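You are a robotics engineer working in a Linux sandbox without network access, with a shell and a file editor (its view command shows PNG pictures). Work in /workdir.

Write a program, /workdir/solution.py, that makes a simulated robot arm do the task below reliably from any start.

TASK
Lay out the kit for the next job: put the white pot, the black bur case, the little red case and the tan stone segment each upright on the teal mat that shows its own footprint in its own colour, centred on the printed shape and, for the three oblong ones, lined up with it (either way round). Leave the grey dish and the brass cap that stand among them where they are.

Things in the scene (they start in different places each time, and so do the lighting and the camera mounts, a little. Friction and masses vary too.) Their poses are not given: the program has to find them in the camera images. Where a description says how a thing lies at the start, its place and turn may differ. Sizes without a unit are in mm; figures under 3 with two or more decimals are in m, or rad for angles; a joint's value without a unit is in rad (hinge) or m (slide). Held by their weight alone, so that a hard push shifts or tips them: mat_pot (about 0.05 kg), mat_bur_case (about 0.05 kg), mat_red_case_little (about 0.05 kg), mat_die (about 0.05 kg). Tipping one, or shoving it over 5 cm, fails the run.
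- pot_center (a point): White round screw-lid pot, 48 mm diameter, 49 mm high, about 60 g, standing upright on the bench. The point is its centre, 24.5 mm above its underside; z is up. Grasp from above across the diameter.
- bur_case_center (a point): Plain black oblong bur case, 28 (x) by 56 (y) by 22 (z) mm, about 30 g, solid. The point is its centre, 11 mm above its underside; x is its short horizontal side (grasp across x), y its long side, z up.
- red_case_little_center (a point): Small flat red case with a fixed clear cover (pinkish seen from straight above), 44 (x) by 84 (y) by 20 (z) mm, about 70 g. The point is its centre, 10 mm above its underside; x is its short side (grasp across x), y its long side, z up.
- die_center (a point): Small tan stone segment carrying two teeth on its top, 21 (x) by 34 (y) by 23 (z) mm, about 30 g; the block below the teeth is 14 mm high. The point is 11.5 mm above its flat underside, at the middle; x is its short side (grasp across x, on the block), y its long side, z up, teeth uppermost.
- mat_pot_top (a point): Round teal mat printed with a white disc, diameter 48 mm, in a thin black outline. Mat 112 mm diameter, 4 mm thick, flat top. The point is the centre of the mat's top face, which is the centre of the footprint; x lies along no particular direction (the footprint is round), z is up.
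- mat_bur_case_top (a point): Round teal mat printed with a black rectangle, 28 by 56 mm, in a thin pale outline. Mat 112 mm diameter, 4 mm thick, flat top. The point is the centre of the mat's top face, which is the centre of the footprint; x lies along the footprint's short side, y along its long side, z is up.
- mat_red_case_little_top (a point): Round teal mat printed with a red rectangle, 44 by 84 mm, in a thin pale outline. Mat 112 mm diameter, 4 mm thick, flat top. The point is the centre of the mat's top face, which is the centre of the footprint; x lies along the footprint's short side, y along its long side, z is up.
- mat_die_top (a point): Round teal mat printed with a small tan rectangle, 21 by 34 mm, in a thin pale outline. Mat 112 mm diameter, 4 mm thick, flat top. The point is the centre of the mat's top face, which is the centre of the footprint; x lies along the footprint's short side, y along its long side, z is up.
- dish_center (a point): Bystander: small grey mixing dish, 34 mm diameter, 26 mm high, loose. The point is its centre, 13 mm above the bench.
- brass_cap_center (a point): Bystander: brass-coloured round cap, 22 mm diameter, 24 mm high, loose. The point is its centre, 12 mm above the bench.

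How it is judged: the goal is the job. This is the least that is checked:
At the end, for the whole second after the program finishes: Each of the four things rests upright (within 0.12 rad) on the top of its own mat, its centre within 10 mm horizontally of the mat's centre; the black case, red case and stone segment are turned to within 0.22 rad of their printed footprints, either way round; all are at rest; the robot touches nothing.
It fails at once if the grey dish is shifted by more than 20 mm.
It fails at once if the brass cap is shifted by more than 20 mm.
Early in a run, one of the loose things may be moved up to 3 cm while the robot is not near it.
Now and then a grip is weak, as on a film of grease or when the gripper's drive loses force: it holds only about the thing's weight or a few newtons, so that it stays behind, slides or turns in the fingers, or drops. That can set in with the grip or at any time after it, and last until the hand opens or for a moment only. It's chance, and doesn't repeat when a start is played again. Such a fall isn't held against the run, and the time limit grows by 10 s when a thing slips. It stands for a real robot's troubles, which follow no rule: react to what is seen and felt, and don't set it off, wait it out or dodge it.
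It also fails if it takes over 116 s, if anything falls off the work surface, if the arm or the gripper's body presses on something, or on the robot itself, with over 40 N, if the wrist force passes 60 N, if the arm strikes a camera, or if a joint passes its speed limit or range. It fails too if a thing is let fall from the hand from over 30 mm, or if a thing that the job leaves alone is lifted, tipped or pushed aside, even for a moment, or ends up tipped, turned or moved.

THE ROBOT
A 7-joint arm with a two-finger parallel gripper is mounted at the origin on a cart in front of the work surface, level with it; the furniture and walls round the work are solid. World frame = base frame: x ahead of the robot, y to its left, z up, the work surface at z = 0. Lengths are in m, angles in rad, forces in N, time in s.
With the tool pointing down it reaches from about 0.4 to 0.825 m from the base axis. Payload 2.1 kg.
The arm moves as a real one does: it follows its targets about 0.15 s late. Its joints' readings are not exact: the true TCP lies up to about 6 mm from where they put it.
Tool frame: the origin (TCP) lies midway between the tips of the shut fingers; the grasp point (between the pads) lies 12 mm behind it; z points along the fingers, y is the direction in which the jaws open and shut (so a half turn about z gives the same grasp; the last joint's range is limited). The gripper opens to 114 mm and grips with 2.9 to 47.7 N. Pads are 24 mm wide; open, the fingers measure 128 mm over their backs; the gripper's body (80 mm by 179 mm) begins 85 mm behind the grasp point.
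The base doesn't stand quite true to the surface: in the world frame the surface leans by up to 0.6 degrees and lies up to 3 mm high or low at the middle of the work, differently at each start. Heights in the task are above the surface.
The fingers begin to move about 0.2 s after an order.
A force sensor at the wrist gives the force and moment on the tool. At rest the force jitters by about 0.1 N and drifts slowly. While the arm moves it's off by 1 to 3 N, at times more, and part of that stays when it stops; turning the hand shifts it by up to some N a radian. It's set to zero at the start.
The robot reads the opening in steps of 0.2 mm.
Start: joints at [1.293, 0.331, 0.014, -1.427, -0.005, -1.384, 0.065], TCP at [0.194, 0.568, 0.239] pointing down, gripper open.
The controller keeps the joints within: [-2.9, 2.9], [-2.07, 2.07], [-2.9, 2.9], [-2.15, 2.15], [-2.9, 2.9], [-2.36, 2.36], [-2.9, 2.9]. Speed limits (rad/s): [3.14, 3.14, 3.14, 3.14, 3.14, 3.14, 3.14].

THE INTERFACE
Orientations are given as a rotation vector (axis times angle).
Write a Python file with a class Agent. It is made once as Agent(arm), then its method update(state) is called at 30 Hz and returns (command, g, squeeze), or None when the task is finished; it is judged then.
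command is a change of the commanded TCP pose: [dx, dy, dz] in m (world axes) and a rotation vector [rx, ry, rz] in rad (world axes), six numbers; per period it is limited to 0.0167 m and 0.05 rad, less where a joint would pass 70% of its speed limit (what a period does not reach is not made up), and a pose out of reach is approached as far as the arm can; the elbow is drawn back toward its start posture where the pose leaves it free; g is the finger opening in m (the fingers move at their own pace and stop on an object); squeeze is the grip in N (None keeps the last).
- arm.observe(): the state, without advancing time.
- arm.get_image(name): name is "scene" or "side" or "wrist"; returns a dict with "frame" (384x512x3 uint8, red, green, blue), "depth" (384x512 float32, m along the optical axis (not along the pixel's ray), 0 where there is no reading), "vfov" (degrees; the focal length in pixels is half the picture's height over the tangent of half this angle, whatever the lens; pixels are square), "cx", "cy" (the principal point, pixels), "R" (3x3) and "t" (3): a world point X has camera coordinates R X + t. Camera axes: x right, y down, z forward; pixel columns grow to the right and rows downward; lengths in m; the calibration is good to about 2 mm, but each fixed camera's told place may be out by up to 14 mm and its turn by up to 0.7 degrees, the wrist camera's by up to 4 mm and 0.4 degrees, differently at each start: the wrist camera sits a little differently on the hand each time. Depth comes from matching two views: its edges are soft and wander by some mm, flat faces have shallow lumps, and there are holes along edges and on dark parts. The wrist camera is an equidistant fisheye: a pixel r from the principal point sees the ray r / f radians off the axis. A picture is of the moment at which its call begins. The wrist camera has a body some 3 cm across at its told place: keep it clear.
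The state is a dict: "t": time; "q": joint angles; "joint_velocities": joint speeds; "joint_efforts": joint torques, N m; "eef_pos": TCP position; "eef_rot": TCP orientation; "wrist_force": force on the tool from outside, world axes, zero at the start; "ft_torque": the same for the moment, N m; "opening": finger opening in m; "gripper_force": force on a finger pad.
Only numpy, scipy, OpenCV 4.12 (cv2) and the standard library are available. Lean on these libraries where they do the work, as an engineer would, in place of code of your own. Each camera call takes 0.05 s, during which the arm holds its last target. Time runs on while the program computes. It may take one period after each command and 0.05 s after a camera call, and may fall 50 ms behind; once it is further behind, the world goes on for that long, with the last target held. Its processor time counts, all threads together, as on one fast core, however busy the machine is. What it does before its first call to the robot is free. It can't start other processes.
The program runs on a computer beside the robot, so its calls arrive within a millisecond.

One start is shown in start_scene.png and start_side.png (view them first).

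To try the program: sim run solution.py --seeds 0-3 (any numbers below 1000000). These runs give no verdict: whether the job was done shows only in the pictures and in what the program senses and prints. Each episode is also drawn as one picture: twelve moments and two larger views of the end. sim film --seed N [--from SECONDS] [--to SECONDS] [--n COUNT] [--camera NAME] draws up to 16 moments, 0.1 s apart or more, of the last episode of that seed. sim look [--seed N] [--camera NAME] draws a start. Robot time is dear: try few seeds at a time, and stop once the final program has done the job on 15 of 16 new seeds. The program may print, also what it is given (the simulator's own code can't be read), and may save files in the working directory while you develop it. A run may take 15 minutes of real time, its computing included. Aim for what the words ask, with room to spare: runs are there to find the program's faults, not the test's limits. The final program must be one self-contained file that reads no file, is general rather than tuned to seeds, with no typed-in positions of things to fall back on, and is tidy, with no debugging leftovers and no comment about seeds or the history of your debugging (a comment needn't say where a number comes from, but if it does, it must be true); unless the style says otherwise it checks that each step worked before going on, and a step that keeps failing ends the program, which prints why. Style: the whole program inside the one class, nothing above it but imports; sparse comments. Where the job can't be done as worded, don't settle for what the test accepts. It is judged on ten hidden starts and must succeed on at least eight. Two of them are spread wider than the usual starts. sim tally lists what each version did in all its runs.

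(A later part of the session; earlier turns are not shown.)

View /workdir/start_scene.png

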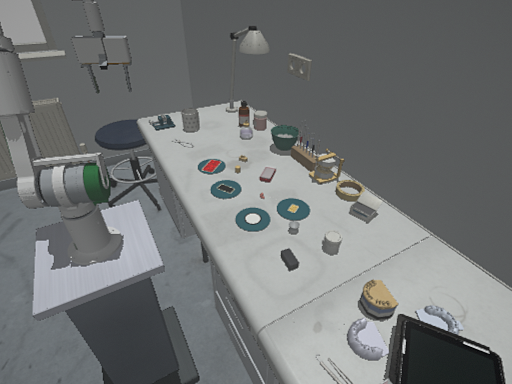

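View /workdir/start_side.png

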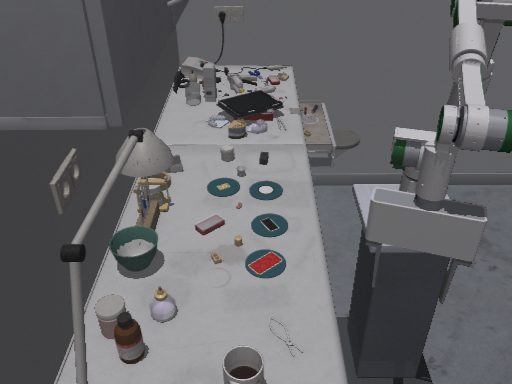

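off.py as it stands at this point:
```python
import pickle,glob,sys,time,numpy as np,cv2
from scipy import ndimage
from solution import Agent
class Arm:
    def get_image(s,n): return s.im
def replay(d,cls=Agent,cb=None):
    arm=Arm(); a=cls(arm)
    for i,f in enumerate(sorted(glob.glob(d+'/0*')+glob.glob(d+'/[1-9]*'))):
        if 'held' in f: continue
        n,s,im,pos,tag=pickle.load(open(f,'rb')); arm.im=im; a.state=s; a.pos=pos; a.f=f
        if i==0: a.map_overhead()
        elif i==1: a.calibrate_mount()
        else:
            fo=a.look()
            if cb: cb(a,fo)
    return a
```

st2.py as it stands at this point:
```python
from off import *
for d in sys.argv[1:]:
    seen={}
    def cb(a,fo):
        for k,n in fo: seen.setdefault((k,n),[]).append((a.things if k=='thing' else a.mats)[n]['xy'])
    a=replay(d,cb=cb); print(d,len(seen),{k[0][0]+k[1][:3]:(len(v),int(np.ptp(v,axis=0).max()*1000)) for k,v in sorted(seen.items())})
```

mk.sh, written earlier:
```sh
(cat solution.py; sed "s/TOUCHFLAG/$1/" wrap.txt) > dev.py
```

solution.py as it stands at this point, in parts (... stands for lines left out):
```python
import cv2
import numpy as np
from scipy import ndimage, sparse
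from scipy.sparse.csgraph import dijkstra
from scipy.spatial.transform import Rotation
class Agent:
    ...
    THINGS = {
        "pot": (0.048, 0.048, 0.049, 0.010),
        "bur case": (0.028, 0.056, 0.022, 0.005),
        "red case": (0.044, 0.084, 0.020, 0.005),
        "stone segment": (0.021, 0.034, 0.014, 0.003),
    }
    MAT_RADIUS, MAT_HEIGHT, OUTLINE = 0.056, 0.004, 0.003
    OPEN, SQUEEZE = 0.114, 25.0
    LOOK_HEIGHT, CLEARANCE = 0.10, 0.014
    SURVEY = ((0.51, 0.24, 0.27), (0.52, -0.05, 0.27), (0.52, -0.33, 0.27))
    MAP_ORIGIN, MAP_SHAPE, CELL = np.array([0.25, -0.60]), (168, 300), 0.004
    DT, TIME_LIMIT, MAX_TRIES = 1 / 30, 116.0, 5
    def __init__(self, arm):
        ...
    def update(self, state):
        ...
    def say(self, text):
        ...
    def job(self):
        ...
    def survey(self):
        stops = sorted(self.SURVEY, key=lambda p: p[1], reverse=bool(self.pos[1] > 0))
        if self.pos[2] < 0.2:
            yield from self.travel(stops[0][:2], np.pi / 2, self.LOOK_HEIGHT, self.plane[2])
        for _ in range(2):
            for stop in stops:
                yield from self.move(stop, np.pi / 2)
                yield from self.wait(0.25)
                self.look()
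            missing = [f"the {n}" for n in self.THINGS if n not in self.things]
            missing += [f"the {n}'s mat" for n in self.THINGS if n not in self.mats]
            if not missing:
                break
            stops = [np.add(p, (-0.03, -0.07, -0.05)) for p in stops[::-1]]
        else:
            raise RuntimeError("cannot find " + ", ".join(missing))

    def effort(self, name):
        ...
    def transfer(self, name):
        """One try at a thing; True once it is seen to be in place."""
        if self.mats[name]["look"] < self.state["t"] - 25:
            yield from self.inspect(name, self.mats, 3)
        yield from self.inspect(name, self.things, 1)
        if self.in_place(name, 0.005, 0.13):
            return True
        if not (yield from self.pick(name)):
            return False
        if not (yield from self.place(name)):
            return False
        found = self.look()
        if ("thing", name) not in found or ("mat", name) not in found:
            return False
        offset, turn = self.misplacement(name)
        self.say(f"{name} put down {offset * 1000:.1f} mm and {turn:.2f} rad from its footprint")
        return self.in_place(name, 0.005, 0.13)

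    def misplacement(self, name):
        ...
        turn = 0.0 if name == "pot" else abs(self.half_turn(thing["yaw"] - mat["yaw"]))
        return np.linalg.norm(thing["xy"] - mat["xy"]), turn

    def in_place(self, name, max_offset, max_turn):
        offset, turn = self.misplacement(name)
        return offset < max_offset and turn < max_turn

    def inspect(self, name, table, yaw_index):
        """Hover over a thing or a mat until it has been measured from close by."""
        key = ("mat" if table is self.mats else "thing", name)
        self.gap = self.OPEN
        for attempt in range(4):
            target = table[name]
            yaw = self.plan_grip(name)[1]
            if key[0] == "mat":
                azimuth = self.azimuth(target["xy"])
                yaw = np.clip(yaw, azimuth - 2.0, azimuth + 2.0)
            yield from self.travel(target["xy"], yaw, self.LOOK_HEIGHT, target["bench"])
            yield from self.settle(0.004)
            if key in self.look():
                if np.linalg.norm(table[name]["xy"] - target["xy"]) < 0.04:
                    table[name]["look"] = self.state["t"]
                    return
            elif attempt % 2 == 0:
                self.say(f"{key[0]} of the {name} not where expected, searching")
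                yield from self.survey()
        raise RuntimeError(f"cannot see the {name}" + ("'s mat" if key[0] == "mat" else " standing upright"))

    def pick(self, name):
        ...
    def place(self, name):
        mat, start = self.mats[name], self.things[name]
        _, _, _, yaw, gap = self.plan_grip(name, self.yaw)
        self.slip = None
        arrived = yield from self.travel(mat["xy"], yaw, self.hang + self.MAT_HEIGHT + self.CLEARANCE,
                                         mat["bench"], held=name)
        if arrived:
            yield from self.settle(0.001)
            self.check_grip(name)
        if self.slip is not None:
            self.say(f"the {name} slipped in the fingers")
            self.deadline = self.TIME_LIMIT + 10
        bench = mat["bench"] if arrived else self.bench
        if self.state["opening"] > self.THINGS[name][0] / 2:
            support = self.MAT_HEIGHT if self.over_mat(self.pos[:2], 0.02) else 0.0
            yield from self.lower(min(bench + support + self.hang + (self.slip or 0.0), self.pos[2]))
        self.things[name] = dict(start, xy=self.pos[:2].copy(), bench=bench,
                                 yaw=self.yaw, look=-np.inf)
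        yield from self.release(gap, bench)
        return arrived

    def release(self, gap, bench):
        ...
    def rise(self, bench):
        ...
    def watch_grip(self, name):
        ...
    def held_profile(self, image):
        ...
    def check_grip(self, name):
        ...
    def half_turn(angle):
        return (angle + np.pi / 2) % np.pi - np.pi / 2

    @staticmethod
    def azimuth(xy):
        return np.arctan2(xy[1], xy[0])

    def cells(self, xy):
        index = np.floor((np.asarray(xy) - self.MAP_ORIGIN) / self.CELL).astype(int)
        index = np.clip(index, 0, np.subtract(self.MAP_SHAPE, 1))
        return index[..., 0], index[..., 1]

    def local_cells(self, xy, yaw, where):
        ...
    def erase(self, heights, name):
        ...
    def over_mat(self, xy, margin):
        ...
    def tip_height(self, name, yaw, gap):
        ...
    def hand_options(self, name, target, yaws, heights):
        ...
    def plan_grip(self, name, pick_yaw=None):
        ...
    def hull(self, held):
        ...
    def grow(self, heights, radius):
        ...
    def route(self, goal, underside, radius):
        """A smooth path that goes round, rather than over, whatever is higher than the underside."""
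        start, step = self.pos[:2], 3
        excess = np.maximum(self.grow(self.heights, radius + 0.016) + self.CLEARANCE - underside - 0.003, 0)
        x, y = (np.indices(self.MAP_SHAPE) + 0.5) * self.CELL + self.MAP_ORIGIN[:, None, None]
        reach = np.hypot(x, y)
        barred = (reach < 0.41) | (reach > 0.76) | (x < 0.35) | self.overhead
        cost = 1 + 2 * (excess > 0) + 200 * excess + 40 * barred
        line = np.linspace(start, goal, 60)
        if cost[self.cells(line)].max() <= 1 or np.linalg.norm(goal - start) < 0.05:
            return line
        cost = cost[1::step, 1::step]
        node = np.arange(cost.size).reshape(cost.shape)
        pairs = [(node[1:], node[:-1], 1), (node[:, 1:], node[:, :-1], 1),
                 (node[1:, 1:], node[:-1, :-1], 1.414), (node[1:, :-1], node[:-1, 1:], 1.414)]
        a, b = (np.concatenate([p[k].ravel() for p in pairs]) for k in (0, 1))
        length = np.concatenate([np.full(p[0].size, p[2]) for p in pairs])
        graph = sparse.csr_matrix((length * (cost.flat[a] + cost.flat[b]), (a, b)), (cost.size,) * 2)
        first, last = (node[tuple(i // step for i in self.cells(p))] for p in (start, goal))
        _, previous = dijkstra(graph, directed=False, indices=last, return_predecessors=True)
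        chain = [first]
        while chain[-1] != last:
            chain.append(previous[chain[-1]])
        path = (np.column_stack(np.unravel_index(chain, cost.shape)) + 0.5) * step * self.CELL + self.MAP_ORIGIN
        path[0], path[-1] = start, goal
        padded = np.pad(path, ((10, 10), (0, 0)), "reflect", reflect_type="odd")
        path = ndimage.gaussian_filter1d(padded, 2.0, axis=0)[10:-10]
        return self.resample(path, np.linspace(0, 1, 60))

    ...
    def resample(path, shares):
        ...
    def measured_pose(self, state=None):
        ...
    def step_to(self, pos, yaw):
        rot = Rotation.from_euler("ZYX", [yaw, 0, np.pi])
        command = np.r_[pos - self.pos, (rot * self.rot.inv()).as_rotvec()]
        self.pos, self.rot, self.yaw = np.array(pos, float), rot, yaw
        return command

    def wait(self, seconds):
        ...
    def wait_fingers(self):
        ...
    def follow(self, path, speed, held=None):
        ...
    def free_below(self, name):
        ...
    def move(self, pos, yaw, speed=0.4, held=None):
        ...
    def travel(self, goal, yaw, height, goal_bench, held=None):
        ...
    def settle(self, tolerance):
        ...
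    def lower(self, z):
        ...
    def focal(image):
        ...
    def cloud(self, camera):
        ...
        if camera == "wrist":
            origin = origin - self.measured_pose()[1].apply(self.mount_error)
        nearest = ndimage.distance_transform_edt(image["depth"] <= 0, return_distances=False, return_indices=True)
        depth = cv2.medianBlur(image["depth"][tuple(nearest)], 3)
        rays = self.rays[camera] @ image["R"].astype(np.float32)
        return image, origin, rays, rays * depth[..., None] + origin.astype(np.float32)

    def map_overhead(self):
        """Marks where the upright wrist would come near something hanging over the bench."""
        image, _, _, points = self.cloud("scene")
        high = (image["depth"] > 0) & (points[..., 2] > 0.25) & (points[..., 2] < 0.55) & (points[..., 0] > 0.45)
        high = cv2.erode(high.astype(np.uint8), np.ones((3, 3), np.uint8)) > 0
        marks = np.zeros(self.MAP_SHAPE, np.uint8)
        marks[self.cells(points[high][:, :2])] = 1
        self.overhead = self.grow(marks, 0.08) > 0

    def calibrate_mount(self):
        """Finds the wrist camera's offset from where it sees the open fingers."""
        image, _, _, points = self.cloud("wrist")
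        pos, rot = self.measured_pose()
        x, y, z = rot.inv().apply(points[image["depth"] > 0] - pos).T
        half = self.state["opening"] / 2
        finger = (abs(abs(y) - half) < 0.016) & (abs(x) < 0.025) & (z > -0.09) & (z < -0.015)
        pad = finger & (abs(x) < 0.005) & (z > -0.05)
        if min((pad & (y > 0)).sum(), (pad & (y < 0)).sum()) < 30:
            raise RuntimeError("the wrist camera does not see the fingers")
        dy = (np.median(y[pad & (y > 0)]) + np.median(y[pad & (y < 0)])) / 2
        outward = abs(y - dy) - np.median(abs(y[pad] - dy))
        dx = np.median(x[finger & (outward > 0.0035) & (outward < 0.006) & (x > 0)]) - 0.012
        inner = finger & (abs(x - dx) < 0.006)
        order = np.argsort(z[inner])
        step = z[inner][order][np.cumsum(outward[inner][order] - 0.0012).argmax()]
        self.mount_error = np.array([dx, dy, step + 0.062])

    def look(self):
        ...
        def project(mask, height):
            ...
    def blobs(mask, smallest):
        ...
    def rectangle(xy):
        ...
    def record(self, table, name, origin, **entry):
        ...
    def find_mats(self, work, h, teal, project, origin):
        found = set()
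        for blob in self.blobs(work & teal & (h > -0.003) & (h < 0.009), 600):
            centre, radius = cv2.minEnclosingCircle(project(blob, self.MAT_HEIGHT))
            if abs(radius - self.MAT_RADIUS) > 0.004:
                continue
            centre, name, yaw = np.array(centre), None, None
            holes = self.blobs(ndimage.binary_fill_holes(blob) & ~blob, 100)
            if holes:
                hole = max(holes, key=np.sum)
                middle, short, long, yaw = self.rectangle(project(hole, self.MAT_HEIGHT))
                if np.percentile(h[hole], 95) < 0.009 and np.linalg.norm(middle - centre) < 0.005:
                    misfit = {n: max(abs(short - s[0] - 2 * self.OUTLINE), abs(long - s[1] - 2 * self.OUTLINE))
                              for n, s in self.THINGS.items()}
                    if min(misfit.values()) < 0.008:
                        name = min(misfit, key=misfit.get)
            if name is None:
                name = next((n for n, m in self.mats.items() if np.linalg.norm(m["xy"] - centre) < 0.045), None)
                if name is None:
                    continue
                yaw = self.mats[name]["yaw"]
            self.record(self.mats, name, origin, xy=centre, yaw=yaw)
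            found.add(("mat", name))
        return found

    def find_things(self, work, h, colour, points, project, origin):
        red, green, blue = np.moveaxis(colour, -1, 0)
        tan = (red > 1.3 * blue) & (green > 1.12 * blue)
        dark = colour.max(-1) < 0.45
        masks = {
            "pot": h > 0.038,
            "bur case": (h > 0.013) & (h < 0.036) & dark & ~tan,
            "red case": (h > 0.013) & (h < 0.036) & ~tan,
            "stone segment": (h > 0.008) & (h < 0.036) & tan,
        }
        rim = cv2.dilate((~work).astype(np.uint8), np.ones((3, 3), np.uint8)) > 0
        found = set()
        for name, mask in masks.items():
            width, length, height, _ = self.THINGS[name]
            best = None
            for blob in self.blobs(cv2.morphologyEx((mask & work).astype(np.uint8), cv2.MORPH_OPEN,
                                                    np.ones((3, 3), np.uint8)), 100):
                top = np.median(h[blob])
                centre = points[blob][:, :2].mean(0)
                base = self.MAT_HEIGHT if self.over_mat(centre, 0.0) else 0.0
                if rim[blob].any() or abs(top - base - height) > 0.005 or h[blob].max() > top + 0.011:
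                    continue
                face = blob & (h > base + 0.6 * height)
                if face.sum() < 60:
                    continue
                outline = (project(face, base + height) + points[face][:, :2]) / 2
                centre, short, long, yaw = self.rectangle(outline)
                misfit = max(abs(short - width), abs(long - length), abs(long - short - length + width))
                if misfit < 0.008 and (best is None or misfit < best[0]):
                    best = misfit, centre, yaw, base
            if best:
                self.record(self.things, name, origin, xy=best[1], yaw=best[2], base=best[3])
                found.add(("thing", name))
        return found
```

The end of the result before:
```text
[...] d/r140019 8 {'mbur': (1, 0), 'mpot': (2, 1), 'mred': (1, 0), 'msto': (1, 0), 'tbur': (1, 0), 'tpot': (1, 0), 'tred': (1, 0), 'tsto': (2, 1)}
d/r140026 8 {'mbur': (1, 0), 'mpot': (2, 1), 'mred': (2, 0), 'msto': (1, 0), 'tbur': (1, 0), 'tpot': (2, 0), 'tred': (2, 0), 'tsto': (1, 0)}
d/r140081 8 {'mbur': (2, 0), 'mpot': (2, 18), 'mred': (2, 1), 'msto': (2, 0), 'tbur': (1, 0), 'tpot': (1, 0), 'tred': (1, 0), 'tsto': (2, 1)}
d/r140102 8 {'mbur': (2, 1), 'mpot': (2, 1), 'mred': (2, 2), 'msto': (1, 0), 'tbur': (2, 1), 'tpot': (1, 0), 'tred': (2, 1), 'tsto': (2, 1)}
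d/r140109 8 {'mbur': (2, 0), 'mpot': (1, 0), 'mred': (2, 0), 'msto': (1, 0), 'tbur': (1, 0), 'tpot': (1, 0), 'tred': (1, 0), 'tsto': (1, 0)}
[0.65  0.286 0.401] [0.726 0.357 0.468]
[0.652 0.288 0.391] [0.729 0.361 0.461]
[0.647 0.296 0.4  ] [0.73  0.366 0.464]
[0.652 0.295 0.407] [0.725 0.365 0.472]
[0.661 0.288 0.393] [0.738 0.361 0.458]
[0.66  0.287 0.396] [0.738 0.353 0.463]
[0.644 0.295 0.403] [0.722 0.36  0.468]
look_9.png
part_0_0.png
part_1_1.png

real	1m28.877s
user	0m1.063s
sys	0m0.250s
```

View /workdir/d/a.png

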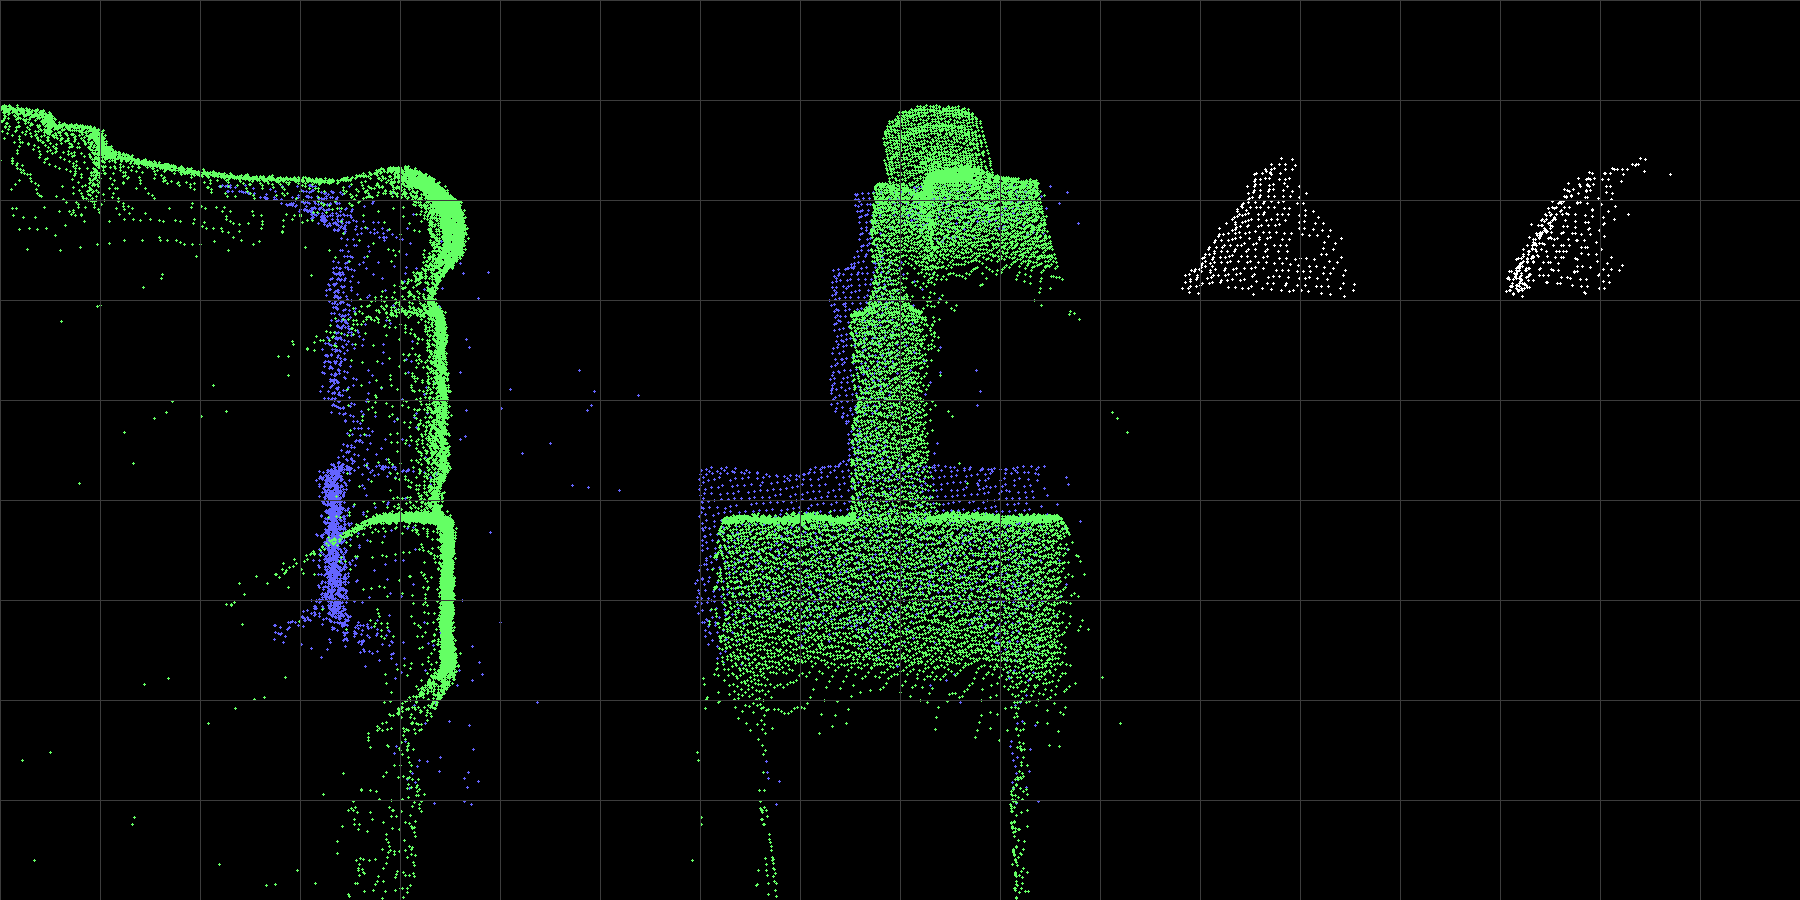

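```bash
cd /workdir; cat > v6.py <<'E'
from off import *
def cb(a,fo):
    print(a.f,[(n,a.things[n]['xy'].round(3).tolist()) for k,n in fo if k=='thing'])
replay('d/r140018',cb=cb)
rec,log=pickle.load(open(sorted(glob.glob('d/probe*'))[-1],'rb')); im=rec[0][2]
f=192/np.tan(np.radians(im['vfov'])/2); K=np.array([[f,0,im['cx']],[0,f,im['cy']],[0,0,1]])
H=K@np.c_[im['R'][:,0],im['R'][:,1],im['t']+im['R'][:,2]*.015]
M=np.array([[0,.001,.25],[.001,0,-.55],[0,0,1]])
fs=sorted(glob.glob('pics/look_*.png'),key=lambda s:int(s[10:-4]))[9:]
W=[cv2.warpPerspective(cv2.imread(p),H@M,(1100,650),flags=cv2.WARP_INVERSE_MAP|1) for p in fs]
out=W[0].copy(); C=[]
for i,w in enumerate(W):
    w=w.astype(float); t=(w[...,2]<.8*w[...,:2].min(-1)).astype('u1'); t[490:]=0; t[:,1000:]=0
    for c in cv2.findContours(t,0,1)[0]:
        (u,v),r=cv2.minEnclosingCircle(c)
        if 48<r<70 and v>70: cv2.circle(out,(int(u),int(v)),4,(0,0,255),-1); C.append((np.hypot(v/1000+.25-.695,u/1000-.55-.335),100+i,v/1000+.25,u/1000-.55))
cv2.circle(out,(885,445),48,(255,0,0),2); cv2.circle(out,(550,-250),680,(0,255,0),1)
cv2.imwrite('d/a.png',out); print(len(C),np.round(sorted(C)[:8],3).tolist())
cv2.imwrite('d/b.png',np.hstack([pickle.load(open(f,'rb'))[2]['frame'][...,::-1] for f in sorted(glob.glob('d/r140018/*look*'))]))
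E
python3 v6.py
```

View /workdir/d/a.png

View /workdir/d/b.png

```text
d/r140018/003_look.pkl [('pot', [0.47, 0.251]), ('stone segment', [0.671, 0.006]), ('bur case', [0.782, 0.452])]
d/r140018/004_look.pkl [('red case', [0.556, -0.129]), ('stone segment', [0.675, -0.108]), ('bur case', [0.499, -0.307])]
d/r140018/005_look.pkl [('stone segment', [0.675, -0.109]), ('bur case', [0.499, -0.306])]
194 [[0.108, 113.0, 0.739, 0.236], [0.11, 107.0, 0.597, 0.386], [0.115, 114.0, 0.614, 0.253], [0.115, 139.0, 0.736, 0.227], [0.127, 126.0, 0.604, 0.247], [0.127, 134.0, 0.655, 0.215], [0.129, 119.0, 0.732, 0.211], [0.131, 106.0, 0.676, 0.205]]
```

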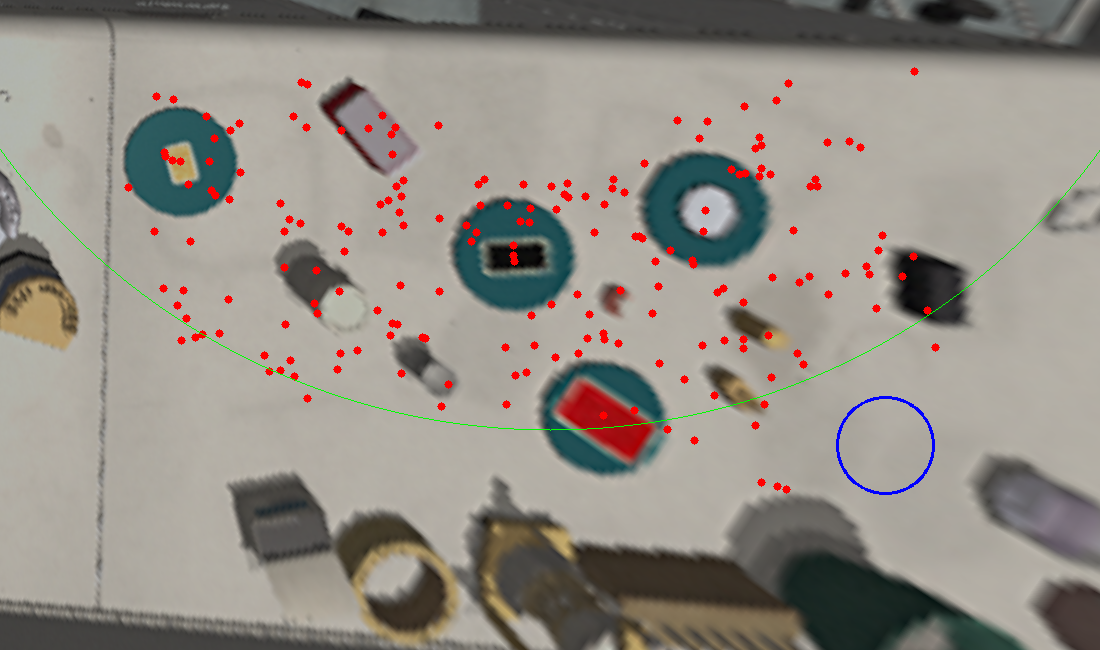

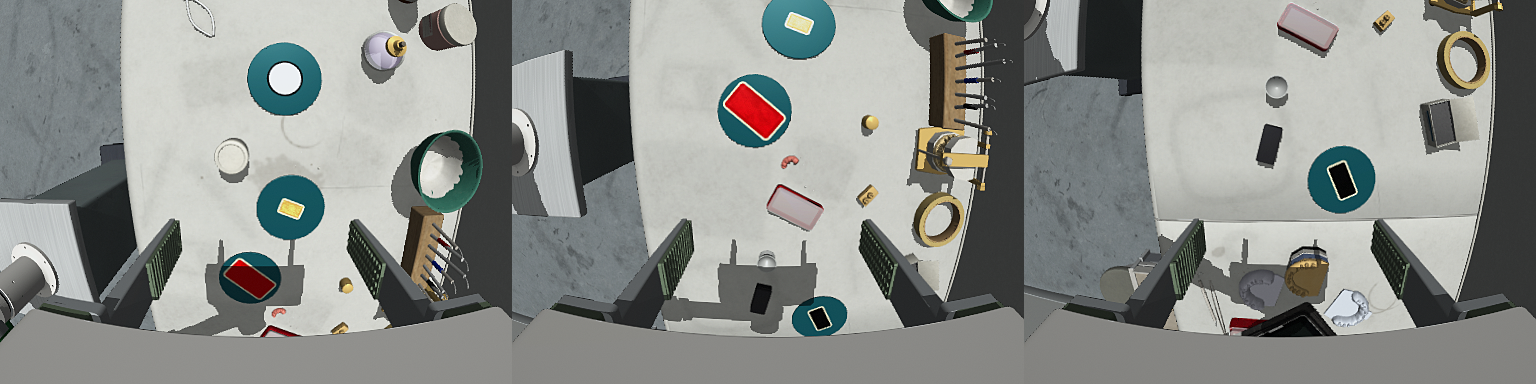

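```bash
cd /workdir; python3 - <<'E'
s=open('solution.py').read()
def rep(a,b):
    global s
    assert s.count(a)==1,(s.count(a),a); s=s.replace(a,b)
a=s.index("    def map_overhead"); b=s.index("    def calibrate_mount")
s=s[:a]+'''    def map_overhead(self):
        """For each azimuth, how far out the upright wrist can go without nearing something overhead."""
        image, _, _, points = self.cloud("scene")
        high = (image["depth"] > 0) & (points[..., 2] > 0.25) & (points[..., 2] < 0.55) & (points[..., 0] > 0.45)
        x, y, _ = points[cv2.erode(high.astype(np.uint8), np.ones((3, 3), np.uint8)) > 0].T
        self.azimuths = np.linspace(-1.5, 1.5, 151)
        ahead = np.arctan2(y, x) - self.azimuths[:, None]
        # The wrist housing sticks out to the arm's left.
        limit = np.where((ahead > -0.09) & (ahead < 0.17), np.hypot(x, y) - 0.06, 0.8).min(1, initial=0.8)
        self.reach_limit = ndimage.uniform_filter1d(ndimage.minimum_filter1d(limit, 5), 9)

'''+s[b:]
rep("| self.overhead","| (self.overreach(x, y) > 0)")
rep('''        rot = Rotation.from_euler("ZYX", [yaw, 0, np.pi])
''','''        # When raised near something overhead, the hand leans so that the wrist stays back.
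        lean = np.clip(self.overreach(pos[0], pos[1]) / 0.34, 0, 0.2) * np.clip((pos[2] - 0.025) / 0.045, 0, 1)
        axis = np.array([pos[1], -pos[0], 0]) / np.hypot(pos[0], pos[1])
        rot = Rotation.from_rotvec(lean * axis) * Rotation.from_euler("ZYX", [yaw, 0, np.pi])
''')
rep('''    def cells(self, xy):''','''    def overreach(self, x, y):
        return np.hypot(x, y) - np.interp(np.arctan2(y, x), self.azimuths, self.reach_limit)

    def cells(self, xy):''')
rep("step + 0.062","step + 0.059")
rep("(x > 0)]) - 0.012","(x > 0)]) - 0.0125")
rep("self.LOOK_HEIGHT, self.plane[2])","self.LOOK_HEIGHT, self.plane @ [*stops[0][:2], 1])")
rep("self.mats, 3)","self.mats)"); rep("self.things, 1)","self.things)"); rep("table, yaw_index)","table)")
rep("""                top = np.median(h[blob])
""","""                top = np.percentile(h[blob], 65)
""")
rep("""                if rim[blob].any() or abs(top - base - height) > 0.005 or h[blob].max() > top + 0.011:
                    continue
""","""                if rim[blob].any() or np.linalg.norm(centre) > 0.80:
                    continue
                if not -0.0045 < top - base - height < 0.0055 or nearby[blob].max() > top + 0.011:
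                    continue
""")
rep("""        found = set()
        for name, mask in""","""        nearby = cv2.dilate(h, np.ones((5, 5), np.uint8))
        found = set()
        for name, mask in""")
rep("""            if best:
                self.record(self.things, name, origin, xy=best[1], yaw=best[2], base=best[3])
                found.add(("thing", name))
""","""            if best is None:
                continue
            misfit, centre, yaw, base = best
            old = self.things.get(name)
            if (old and np.linalg.norm(old["xy"] - centre) > 0.045 and old["misfit"] < misfit
                    and self.heights[self.cells(old["xy"])] > 0.008):
                continue
            self.record(self.things, name, origin, xy=centre, yaw=yaw, base=base, misfit=misfit)
            found.add(("thing", name))
""")
rep("yaw=self.yaw, look=-np.inf)","yaw=self.yaw, misfit=np.inf, range=np.inf)")
open('solution.py','w').write(s)
E
python3 st2.py d/r140*; sh mk.sh True; sim run dev.py --seeds 0-3 | grep -v -e printed
```

```text
d/r140017 8 {'mbur': (1, 0), 'mpot': (1, 0), 'mred': (1, 0), 'msto': (2, 0), 'tbur': (1, 0), 'tpot': (1, 0), 'tred': (2, 0), 'tsto': (2, 1)}
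d/r140018 8 {'mbur': (1, 0), 'mpot': (1, 0), 'mred': (2, 0), 'msto': (2, 0), 'tbur': (2, 0), 'tpot': (1, 0), 'tred': (1, 0), 'tsto': (2, 0)}
d/r140019 8 {'mbur': (1, 0), 'mpot': (2, 1), 'mred': (1, 0), 'msto': (1, 0), 'tbur': (1, 0), 'tpot': (1, 0), 'tred': (1, 0), 'tsto': (2, 1)}
d/r140026 8 {'mbur': (1, 0), 'mpot': (2, 1), 'mred': (2, 0), 'msto': (1, 0), 'tbur': (1, 0), 'tpot': (2, 0), 'tred': (2, 0), 'tsto': (1, 0)}
d/r140081 8 {'mbur': (2, 0), 'mpot': (2, 18), 'mred': (2, 1), 'msto': (2, 0), 'tbur': (1, 0), 'tpot': (1, 0), 'tred': (1, 0), 'tsto': (2, 1)}
d/r140102 8 {'mbur': (2, 1), 'mpot': (2, 1), 'mred': (2, 2), 'msto': (1, 0), 'tbur': (2, 1), 'tpot': (1, 0), 'tred': (2, 1), 'tsto': (2, 1)}
d/r140109 8 {'mbur': (2, 0), 'mpot': (1, 0), 'mred': (2, 0), 'msto': (1, 0), 'tbur': (1, 0), 'tpot': (1, 0), 'tred': (1, 0), 'tsto': (1, 0)}
seed 0: ran (65.29 s, 1.36 s of it while the program computed)
  peaks (forces smoothed over 0.04 s; joint_speed as a share of its limit): {'wrist_N': 3.38, 'joint_speed': 0.41}
    d/r14289147
      8.3 s  pick pot [ 0.489 -0.021] yaw 1.37 plan [0.791 1.571 0.07  1.571 0.07 ] mat [ 0.5   -0.248]
     13.0 s  TOUCH at -0.0006 cmd -0.0014
     14.1 s    gripped True open 0.0469 F 25.0 hang 0.0098 [0.16090885 0.1577493  0.15434262]
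     19.4 s  pot put down 0.6 mm and 0.00 rad from its footprint
     22.4 s  pick stone segment [0.656 0.192] yaw 1.39 plan [0.092 1.391 0.043 1.245 0.043] mat [ 0.574 -0.127]
     25.1 s    gripped True open 0.0181 F 25.0 hang 0.0030 [0.17904553 0.17649576 0.18010901]
     32.1 s  stone segment put down 0.8 mm and 0.01 rad from its footprint
     35.0 s  pick bur case [0.45 0.1 ] yaw 0.85 plan [0.135 0.849 0.05  0.58  0.05 ] mat [0.539 0.207]
     37.7 s    gripped True open 0.0278 F 24.9 hang 0.0050 [0.18086396 0.17743659 0.17322615]
     42.5 s  bur case put down 1.3 mm and 0.02 rad from its footprint
     46.8 s  pick red case [0.697 0.054] yaw 0.22 plan [ 1.642  0.219  0.066 -1.102  0.066] mat [ 0.639 -0.313]
     49.4 s    gripped True open 0.0443 F 24.8 hang 0.0049 [0.18444875 0.17876862 0.17292218]
     56.2 s  red case put down 0.5 mm and 0.01 rad from its footprint
     63.9 s  the kit is laid out
    d/r14289147 [-0.0008  0.0014 -0.0035]
seed 1: ran (92.61 s, 2.09 s of it while the program computed)
  peaks (forces smoothed over 0.04 s; joint_speed as a share of its limit): {'wrist_N': 6.0, 'joint_speed': 0.52}
    d/r14289080
      9.4 s  pick stone segment [ 0.65 -0.25] yaw 0.71 plan [0.436 0.711 0.043 0.389 0.043] mat [0.511 0.008]
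     12.8 s  TOUCH at 0.0007 cmd -0.0020
     13.8 s    gripped True open 0.0183 F 24.8 hang 0.0043 [0.18068582 0.17876904 0.18196547]
     20.6 s  stone segment put down 1.1 mm and 0.01 rad from its footprint
     24.6 s  pick red case [ 0.579 -0.188] yaw 1.97 plan [ 0.555 -1.176  0.066 -0.066  0.066] mat [0.628 0.136]
     27.3 s    gripped True open 0.0443 F 25.0 hang 0.0032 [0.18354757 0.17805974 0.17221648]
     33.4 s  red case put down 1.8 mm and 0.00 rad from its footprint
     37.9 s  thing of the pot not where expected, searching
     47.8 s  thing of the pot not where expected, searching
     57.2 s  pick pot [ 0.321 -0.284] yaw 2.62 plan [ 1.074 -0.262  0.07  -0.262  0.07 ] mat [0.516 0.331]
     60.1 s    gripped True open 0.0469 F 25.0 hang 0.0094 [0.16110522 0.15790658 0.15485519]
     70.3 s  pot put down 1.0 mm and 0.00 rad from its footprint
     73.8 s  pick bur case [ 0.414 -0.087] yaw 1.91 plan [ 0.25  -1.235  0.05  -1.703  0.05 ] mat [0.353 0.249]
     76.5 s    gripped True open 0.0278 F 24.9 hang 0.0050 [0.18204385 0.17822355 0.17450553]
     82.7 s  bur case put down 1.5 mm and 0.00 rad from its footprint
     91.1 s  the kit is laid out
    d/r14289080 [-0.0008 -0.0027 -0.0016]
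seed 2: ran (70.08 s, 1.52 s of it while the program computed)
  peaks (forces smoothed over 0.04 s; joint_speed as a share of its limit): {'wrist_N': 5.38, 'joint_speed': 0.43}
    d/r14289034
      8.1 s  pick bur case [ 0.498 -0.306] yaw 1.31 plan [ 1.236  1.315  0.05  -1.151  0.05 ] mat [ 0.613 -0.365]
     11.6 s  TOUCH at 0.0005 cmd -0.0014
     12.7 s    gripped True open 0.0278 F 25.0 hang 0.0054 [0.18361808 0.17982821 0.1755892 ]
     13.6 s    slip 0.0054 [0.0064 0.0061 0.0059] open 0.0278 F 25.0
     13.6 s  the bur case slipped in the fingers
     16.6 s  pick bur case [ 0.502 -0.307] yaw 1.25 plan [ 1.858  1.247  0.05  -1.151  0.05 ] mat [ 0.613 -0.365]
     19.5 s    gripped True open 0.0278 F 25.0 hang 0.0052 [0.18361366 0.17964126 0.17572612]
     27.6 s  bur case put down 1.2 mm and 0.01 rad from its footprint
     30.9 s  pick red case [ 0.556 -0.128] yaw 2.65 plan [ 0.121 -0.489  0.066 -0.709  0.066] mat [0.493 0.023]
     33.7 s    gripped True open 0.0443 F 25.0 hang 0.0053 [0.18698111 0.1817738  0.17595224]
     38.7 s  red case put down 0.2 mm and 0.01 rad from its footprint
     42.6 s  pick stone segment [ 0.676 -0.107] yaw 0.82 plan [ 0.595  0.818  0.043 -0.372  0.043] mat [0.56 0.16]
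     45.2 s    gripped True open 0.0181 F 25.0 hang 0.0033 [0.18269628 0.17920244 0.18311566]
     51.4 s  stone segment put down 0.3 mm and 0.05 rad from its footprint
     54.1 s  pick pot [0.47  0.251] yaw 3.10 plan [ 0.879 -0.524  0.07  -0.524  0.07 ] mat [0.546 0.363]
     57.0 s    gripped True open 0.0469 F 25.0 hang 0.0101 [0.16352344 0.16012675 0.15686119]
     61.7 s  pot put down 1.4 mm and 0.00 rad from its footprint
     68.6 s  the kit is laid out
    d/r14289034 [-0.0024  0.0009 -0.0001]
seed 3: ran (76.95 s, 1.73 s of it while the program computed)
  peaks (forces smoothed over 0.04 s; joint_speed as a share of its limit): {'wrist_N': 4.11, 'joint_speed': 0.55}
    d/r14289102
      9.6 s  pick red case [0.484 0.124] yaw 1.06 plan [0.035 1.063 0.066 1.004 0.066] mat [ 0.498 -0.357]
     13.1 s  TOUCH at -0.0000 cmd -0.0014
     14.1 s    gripped True open 0.0443 F 25.0 hang 0.0052 [0.1841308  0.17824635 0.17243657]
     21.4 s  red case put down 1.5 mm and 0.01 rad from its footprint
     24.3 s  pick stone segment [0.415 0.062] yaw 0.89 plan [0.292 0.889 0.043 0.318 0.043] mat [ 0.433 -0.218]
     27.0 s    gripped True open 0.0183 F 24.8 hang 0.0031 [0.18315065 0.17767295 0.17462577]
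     32.9 s  stone segment put down 1.3 mm and 0.02 rad from its footprint
     36.1 s  pick bur case [0.529 0.317] yaw 2.72 plan [ 0.138 -0.42   0.05  -0.146  0.05 ] mat [ 0.538 -0.049]
     38.8 s    gripped True open 0.0278 F 25.0 hang 0.0051 [0.18070313 0.17686251 0.17264009]
     45.3 s  bur case put down 0.7 mm and 0.02 rad from its footprint
     49.2 s  pick pot [ 0.639 -0.186] yaw 1.97 plan [ 1.293 -1.309  0.07  -1.309  0.07 ] mat [0.678 0.199]
     52.1 s    gripped True open 0.0466 F 26.7 hang 0.0093 [0.1595418  0.15630698 0.15301168]
     59.0 s  pot put down 7.0 mm and 0.00 rad from its footprint
     59.8 s  pick pot [0.685 0.201] yaw 1.81 plan [ 4.59  -1.833  0.062 -1.833  0.065] mat [0.678 0.199]
     62.7 s    gripped True open 0.0466 F 27.4 hang 0.0092 [0.15925825 0.15640211 0.15296924]
     66.9 s  pot put down 3.9 mm and 0.00 rad from its footprint
     75.5 s  the kit is laid out
    d/r14289102 [ 0.0011  0.0005 -0.0027]
seed 0 drawn, picture: /workdir/pics/film_15_0.png
seed 1 drawn, picture: /workdir/pics/film_15_1.png
seed 2 drawn, picture: /workdir/pics/film_15_2.png
seed 3 drawn, picture: /workdir/pics/film_15_3.png
4 run
```

```bash
cd /workdir; cat > v7.py <<'E'
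from off import *
from scipy.spatial.transform import Rotation as Ro
tiles=[]
class D(Agent):
    def find_things(s,work,h,colour,points,project,origin):
        r=super().find_things(work,h,colour,points,project,origin); s.h=h; s.work=work; return r
def show(d,t0,t1):
    def cb(a,fo):
        if t0<a.state['t']<t1:
            I=a.arm.im['frame'][...,::-1].copy(); cv2.putText(I,'%.1f'%a.state['t'],(5,20),0,.7,(0,255,255),2)
            hh=cv2.applyColorMap(np.clip((a.h+.005)/.06*255,0,255).astype('u1'),cv2.COLORMAP_TURBO); hh[~a.work]//=2; hh[a.arm.im['depth']==0]=255
            tiles.append(np.vstack([I,hh])); print(round(a.state['t'],1),a.pos.round(3),[(k,n,(a.things if k=='thing' else a.mats)[n]['xy'].round(4).tolist()) for k,n in fo])
    replay(d,D,cb)
if __name__=='__main__':
    show('d/r14289080',37,39);show('d/r14289102',46,48.5); show('d/r14289102',58,59.4); show('d/r14289102',66,67.4)
    cv2.imwrite('d/a.png',np.hstack(tiles))
    log=pickle.load(open('d/r14289102/log.pkl','rb'))[0]
    for s,p,y,g in [l for l in log if 55<l[0]['t']<59][::3]: print(round(s['t'],2),(p*1000).round(1),((s['eef_pos']-p)*1000).round(1),Ro.from_rotvec(s['eef_rot']).as_matrix()[:2,2].round(3),s['wrist_force'].round(1),s['opening'],s['joint_efforts'][:4].round(1))
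E
python3 v7.py;  sim film --seed 3 --from 55 --to 59 --n 12 --camera side
```

View /workdir/d/a.png

```text
37.9 [ 0.322 -0.283  0.101] [('thing', 'bur case', [0.4124, -0.087]), ('mat', 'stone segment', [0.5087, 0.0051])]
47.3 [0.672 0.202 0.099] [('mat', 'bur case', [0.5354, -0.0411]), ('mat', 'pot', [0.6774, 0.1988])]
59.1 [0.678 0.199 0.099] [('thing', 'pot', [0.6845, 0.2004]), ('mat', 'bur case', [0.5381, -0.045]), ('mat', 'pot', [0.6777, 0.1988])]
66.9 [0.678 0.199 0.099] [('thing', 'pot', [0.6812, 0.1976]), ('mat', 'pot', [0.6775, 0.1987])]
55.06 [652.1 121.   26.8] [ -1.2 -30.3   1.1] [0.001 0.   ] [-0.1 -1.   0.1] 0.046648 [  1.3 -20.5  -0.2  11.2]
55.21 [653.2 143.1  27. ] [ -0.4 -27.3   0.9] [0.004 0.001] [ 0.5 -0.9 -0.3] 0.046648 [  1.2 -20.8  -0.4  11.1]
55.36 [657.  161.9  27.1] [ -5.  -20.8   0.3] [-0.001  0.001] [-0.6 -0.   0.1] 0.046648 [  0.1 -21.2  -1.   11.3]
55.51 [663.1 176.6  27.2] [ -7.2 -18.    0.1] [-0.001 -0.   ] [-0.2 -0.8 -1.4] 0.046648 [  1.2 -21.9  -0.3  11.3]
55.66 [669.4 187.2  27.2] [ -7.1 -12.7  -0. ] [0.002 0.001] [ 0.4 -0.5 -0.8] 0.046648 [  0.8 -22.3  -0.6  11.3]
55.81 [674.3 194.3  27.2] [-6.8 -9.4 -0.1] [0.001 0.   ] [-0.3 -0.5 -1.5] 0.046648 [  1.2 -22.7  -0.3  11.4]
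55.96 [677.  198.1  27.2] [-3.4 -5.2  0. ] [0.006 0.002] [ 0.4 -0.5 -1.1] 0.046648 [  1.1 -22.8  -0.4  11.4]
56.11 [677.5 198.9  27.2] [-1.2 -1.7  0. ] [0.006 0.002] [-0.  -0.7 -1.2] 0.046648 [  1.2 -22.8  -0.3  11.5]
56.21 [677.5 198.9  27.2] [-0.6 -0.5  0. ] [0.006 0.002] [-0.1 -0.8 -1.1] 0.046648 [  1.2 -22.7  -0.4  11.6]
56.31 [677.5 198.9  27.2] [-0.4 -0.   0.1] [0.006 0.002] [-0.1 -0.8 -1. ] 0.046648 [  1.3 -22.5  -0.7  11.6]
56.46 [677.5 198.9  26.2] [-0.4  0.4  1.1] [0.006 0.002] [-0.1 -0.8 -1.1] 0.046648 [  1.3 -22.5  -1.3  11.7]
56.56 [677.5 198.9  22.5] [-0.3  0.6  4.5] [0.005 0.002] [-0.5 -0.5 -0.8] 0.046648 [  1.3 -21.8  -1.5  11.5]
56.66 [677.5 198.9  19.1] [-0.3  0.7  5.9] [0.002 0.001] [-0.4 -0.6 -0.3] 0.046648 [  1.5 -22.4  -1.8  11.4]
56.76 [677.5 198.9  16.4] [-0.9  0.6  5.3] [-0.002  0.001] [ 0. -1. -1.] 0.046648 [  1.4 -22.9  -2.2  10. ]
56.86 [677.5 198.9  14.4] [0.4 0.9 5. ] [0.001 0.001] [ 0.  -0.8 -1.1] 0.046648 [  1.3 -22.9  -2.2   8.2]
56.96 [677.5 198.9  12.8] [1.9 1.2 4.6] [0.004 0.002] [ 0.1 -0.7 -0.7] 0.046648 [  1.4 -22.8  -2.2   7.1]
57.06 [677.5 198.9  12.3] [1.1 0.8 2.8] [0.003 0.002] [-0.3 -0.9 -0.7] 0.046648 [  1.3 -23.   -2.2   7.4]
57.16 [677.5 198.9  12.3] [0.5 0.5 1.1] [0.001 0.001] [-0.1 -0.5 -0.8] 0.046648 [  1.4 -23.1  -2.2   7.4]
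57.26 [677.5 198.9  12.3] [0.2 0.4 0.5] [0.001 0.001] [-0.1 -0.5 -0.7] 0.046648 [  1.3 -22.9  -2.2   7.4]
57.36 [677.5 198.9  12.3] [-0.   0.3  0.4] [0.    0.001] [-0.1 -0.6 -0.9] 0.046648 [  1.3 -22.8  -2.2   7.3]
57.46 [677.5 198.9  12.3] [-0.1  0.2  0.3] [0.    0.001] [-0.1 -0.6 -0.7] 0.046648 [  1.4 -22.7  -2.2   7.3]
57.56 [677.5 198.9  12.3] [-1.4 -0.3  0.3] [-0.003 -0.001] [-0.3 -0.4 -0.6] 0.055216 [  1.3 -22.5  -2.2   7.2]
57.66 [677.5 198.9  12.3] [-1.5 -0.4  0.3] [-0.004 -0.001] [-0.2 -0.9 -0.7] 0.066878 [  1.4 -22.5  -2.2   7.3]
57.76 [677.5 198.9  14.4] [-0.8 -0.1 -1.9] [-0.001 -0.   ] [-0.2 -0.7 -0.3] 0.069496 [  1.3 -22.5  -2.2   7.3]
57.86 [677.5 198.9  25. ] [ -1.   -0.1 -12.5] [-0.002 -0.   ] [-0.1 -0.7 -0.4] 0.069972 [  1.3 -28.   -2.2   8.7]
57.96 [677.5 198.9  42.3] [ -1.9  -0.3 -28.4] [-0.004 -0.   ] [-0.1 -0.7 -2. ] 0.069972 [  1.4 -39.2  -2.6  10. ]
58.06 [677.5 198.9  62.4] [ -0.6  -1.3 -34.8] [0.017 0.006] [-0.7 -0.9 -1.5] 0.069972 [  1.4 -35.2  -2.4   7.1]
58.16 [677.5 198.9  81.1] [  1.1  -2.1 -34. ] [0.061 0.018] [-0.4  0.1 -0.2] 0.069972 [  1.6 -32.   -2.    7.1]
58.26 [677.5 198.9  94.3] [ -0.8  -1.8 -27.2] [0.092 0.026] [-0.6 -0.4 -0.8] 0.069972 [  1.2 -28.   -1.9   7.5]
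58.36 [677.5 198.9  99. ] [ -1.3   0.2 -15.6] [0.107 0.031] [-0.4 -1.4  0.5] 0.069972 [  0.5 -26.9  -2.2  11. ]
58.46 [677.5 198.9  99. ] [-2.3 -0.3 -6.7] [0.109 0.032] [ 0.1 -0.5 -0.1] 0.069972 [  1.2 -28.1  -1.9  11.4]
58.56 [677.5 198.9  99. ] [-1.8 -0.3 -2.8] [0.111 0.033] [ 0.1 -1.   0.2] 0.069972 [  1.2 -29.1  -2.   11.6]
58.66 [677.5 198.9  99. ] [-1.6 -0.2 -1.8] [0.111 0.033] [-0.4 -0.8 -0.4] 0.074494 [  1.4 -29.8  -2.1  11.9]
58.76 [677.5 198.9  99. ] [-1.2 -0.3 -1.2] [0.112 0.033] [-0.4 -0.5 -0.4] 0.08687 [  1.6 -29.8  -2.   11.9]
58.86 [677.5 198.9  99. ] [-0.8 -0.3 -0.7] [0.113 0.034] [-0.2 -0.3 -0.4] 0.10019800000000001 [  1.4 -29.8  -2.   11.9]
58.96 [677.5 198.9  99. ] [-0.6 -0.2 -0.4] [0.113 0.034] [-0.4 -0.6 -0.2] 0.11114600000000001 [  1.4 -29.8  -2.   11.9]
picture: /workdir/pics/part_2_3.png
```

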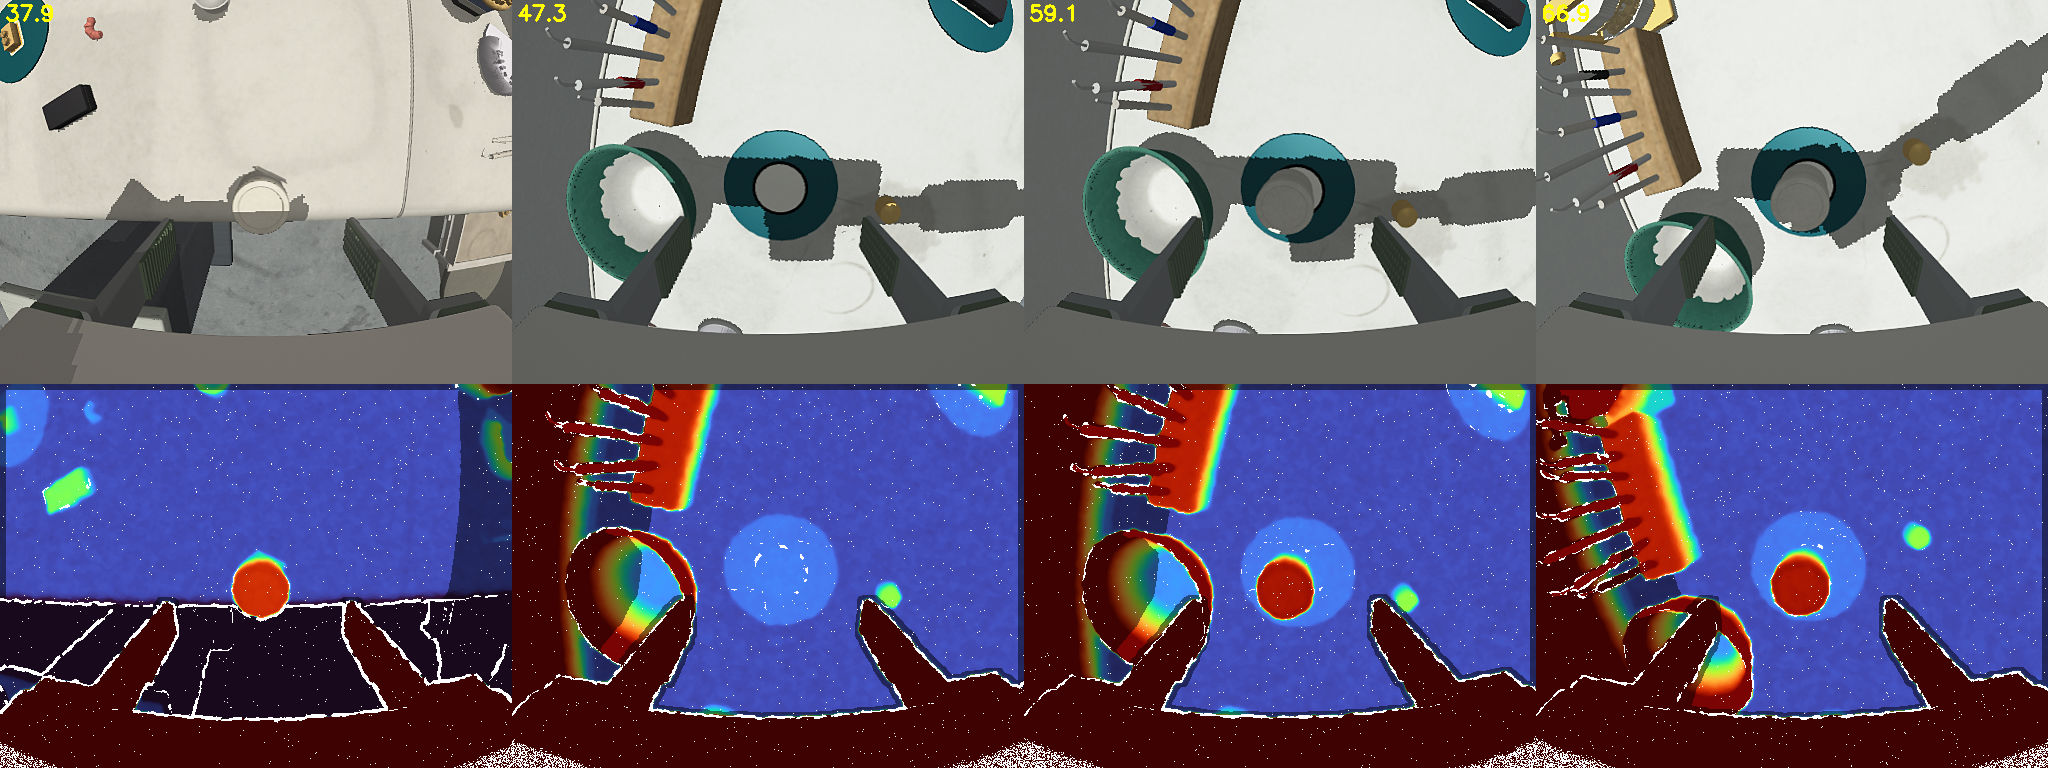

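```bash
cd /workdir; cat > v8.py <<'E'
from off import *
def cb(a,fo):
    print(round(a.state['t'],1),a.pos.round(2),'lean',a.measured_pose()[1].as_matrix()[:2,2].round(3),'slope',a.plane[:2].round(4), 'pot mat', a.mats['pot']['xy'].round(4) if ('mat','pot') in fo else '')
replay('d/r14289102',cb=cb)
E
python3 v8.py
```

```text
2.3 [0.51 0.24 0.27] lean [0.001 0.002] slope [ 0.0062 -0.0024] pot mat [0.6757 0.1987]
3.9 [ 0.52 -0.05  0.27] lean [0.001 0.001] slope [ 0.0052 -0.0015] pot mat [0.6757 0.1987]
5.5 [ 0.52 -0.33  0.27] lean [0.001 0.001] slope [0.005  0.0012] pot mat 
7.4 [ 0.5  -0.36  0.1 ] lean [ 0.001 -0.   ] slope [0.0042 0.0032] pot mat 
9.7 [0.48 0.12 0.1 ] lean [ 0.002 -0.001] slope [ 0.0046 -0.0003] pot mat [0.6758 0.1997]
21.5 [ 0.5  -0.36  0.1 ] lean [ 0. -0.] slope [0.0043 0.0033] pot mat 
22.8 [ 0.43 -0.22  0.1 ] lean [-0.001 -0.   ] slope [0.0036 0.0021] pot mat 
24.3 [0.42 0.06 0.1 ] lean [ 0.001 -0.001] slope [ 0.0042 -0.0003] pot mat 
32.9 [ 0.43 -0.22  0.1 ] lean [ 0.002 -0.001] slope [0.0032 0.004 ] pot mat 
34.4 [ 0.54 -0.05  0.1 ] lean [-0.     0.001] slope [0.0046 0.0052] pot mat [0.6758 0.1997]
36.2 [0.53 0.32 0.1 ] lean [-0.001  0.   ] slope [0.0055 0.0041] pot mat [0.6722 0.202 ]
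45.4 [ 0.54 -0.05  0.1 ] lean [-0.001 -0.   ] slope [0.0043 0.0046] pot mat [0.6722 0.202 ]
47.3 [0.67 0.2  0.1 ] lean [0.104 0.031] slope [0.0076 0.0054] pot mat [0.6774 0.1988]
49.2 [ 0.64 -0.18  0.1 ] lean [0.001 0.001] slope [0.0077 0.0073] pot mat 
59.1 [0.68 0.2  0.1 ] lean [0.114 0.034] slope [0.0081 0.0055] pot mat [0.6777 0.1988]
59.8 [0.68 0.2  0.1 ] lean [0.137 0.041] slope [0.0087 0.0053] pot mat [0.6777 0.1989]
66.9 [0.68 0.2  0.1 ] lean [0.115 0.034] slope [0.0095 0.0049] pot mat [0.6775 0.1987]
72.4 [0.51 0.24 0.27] lean [0.002 0.   ] slope [ 0.0065 -0.0019] pot mat [0.6775 0.1987]
74.0 [ 0.52 -0.05  0.27] lean [0.001 0.002] slope [ 0.0053 -0.0014] pot mat [0.6775 0.1987]
75.5 [ 0.52 -0.33  0.27] lean [0. 0.] slope [0.005 0.001] pot mat
```

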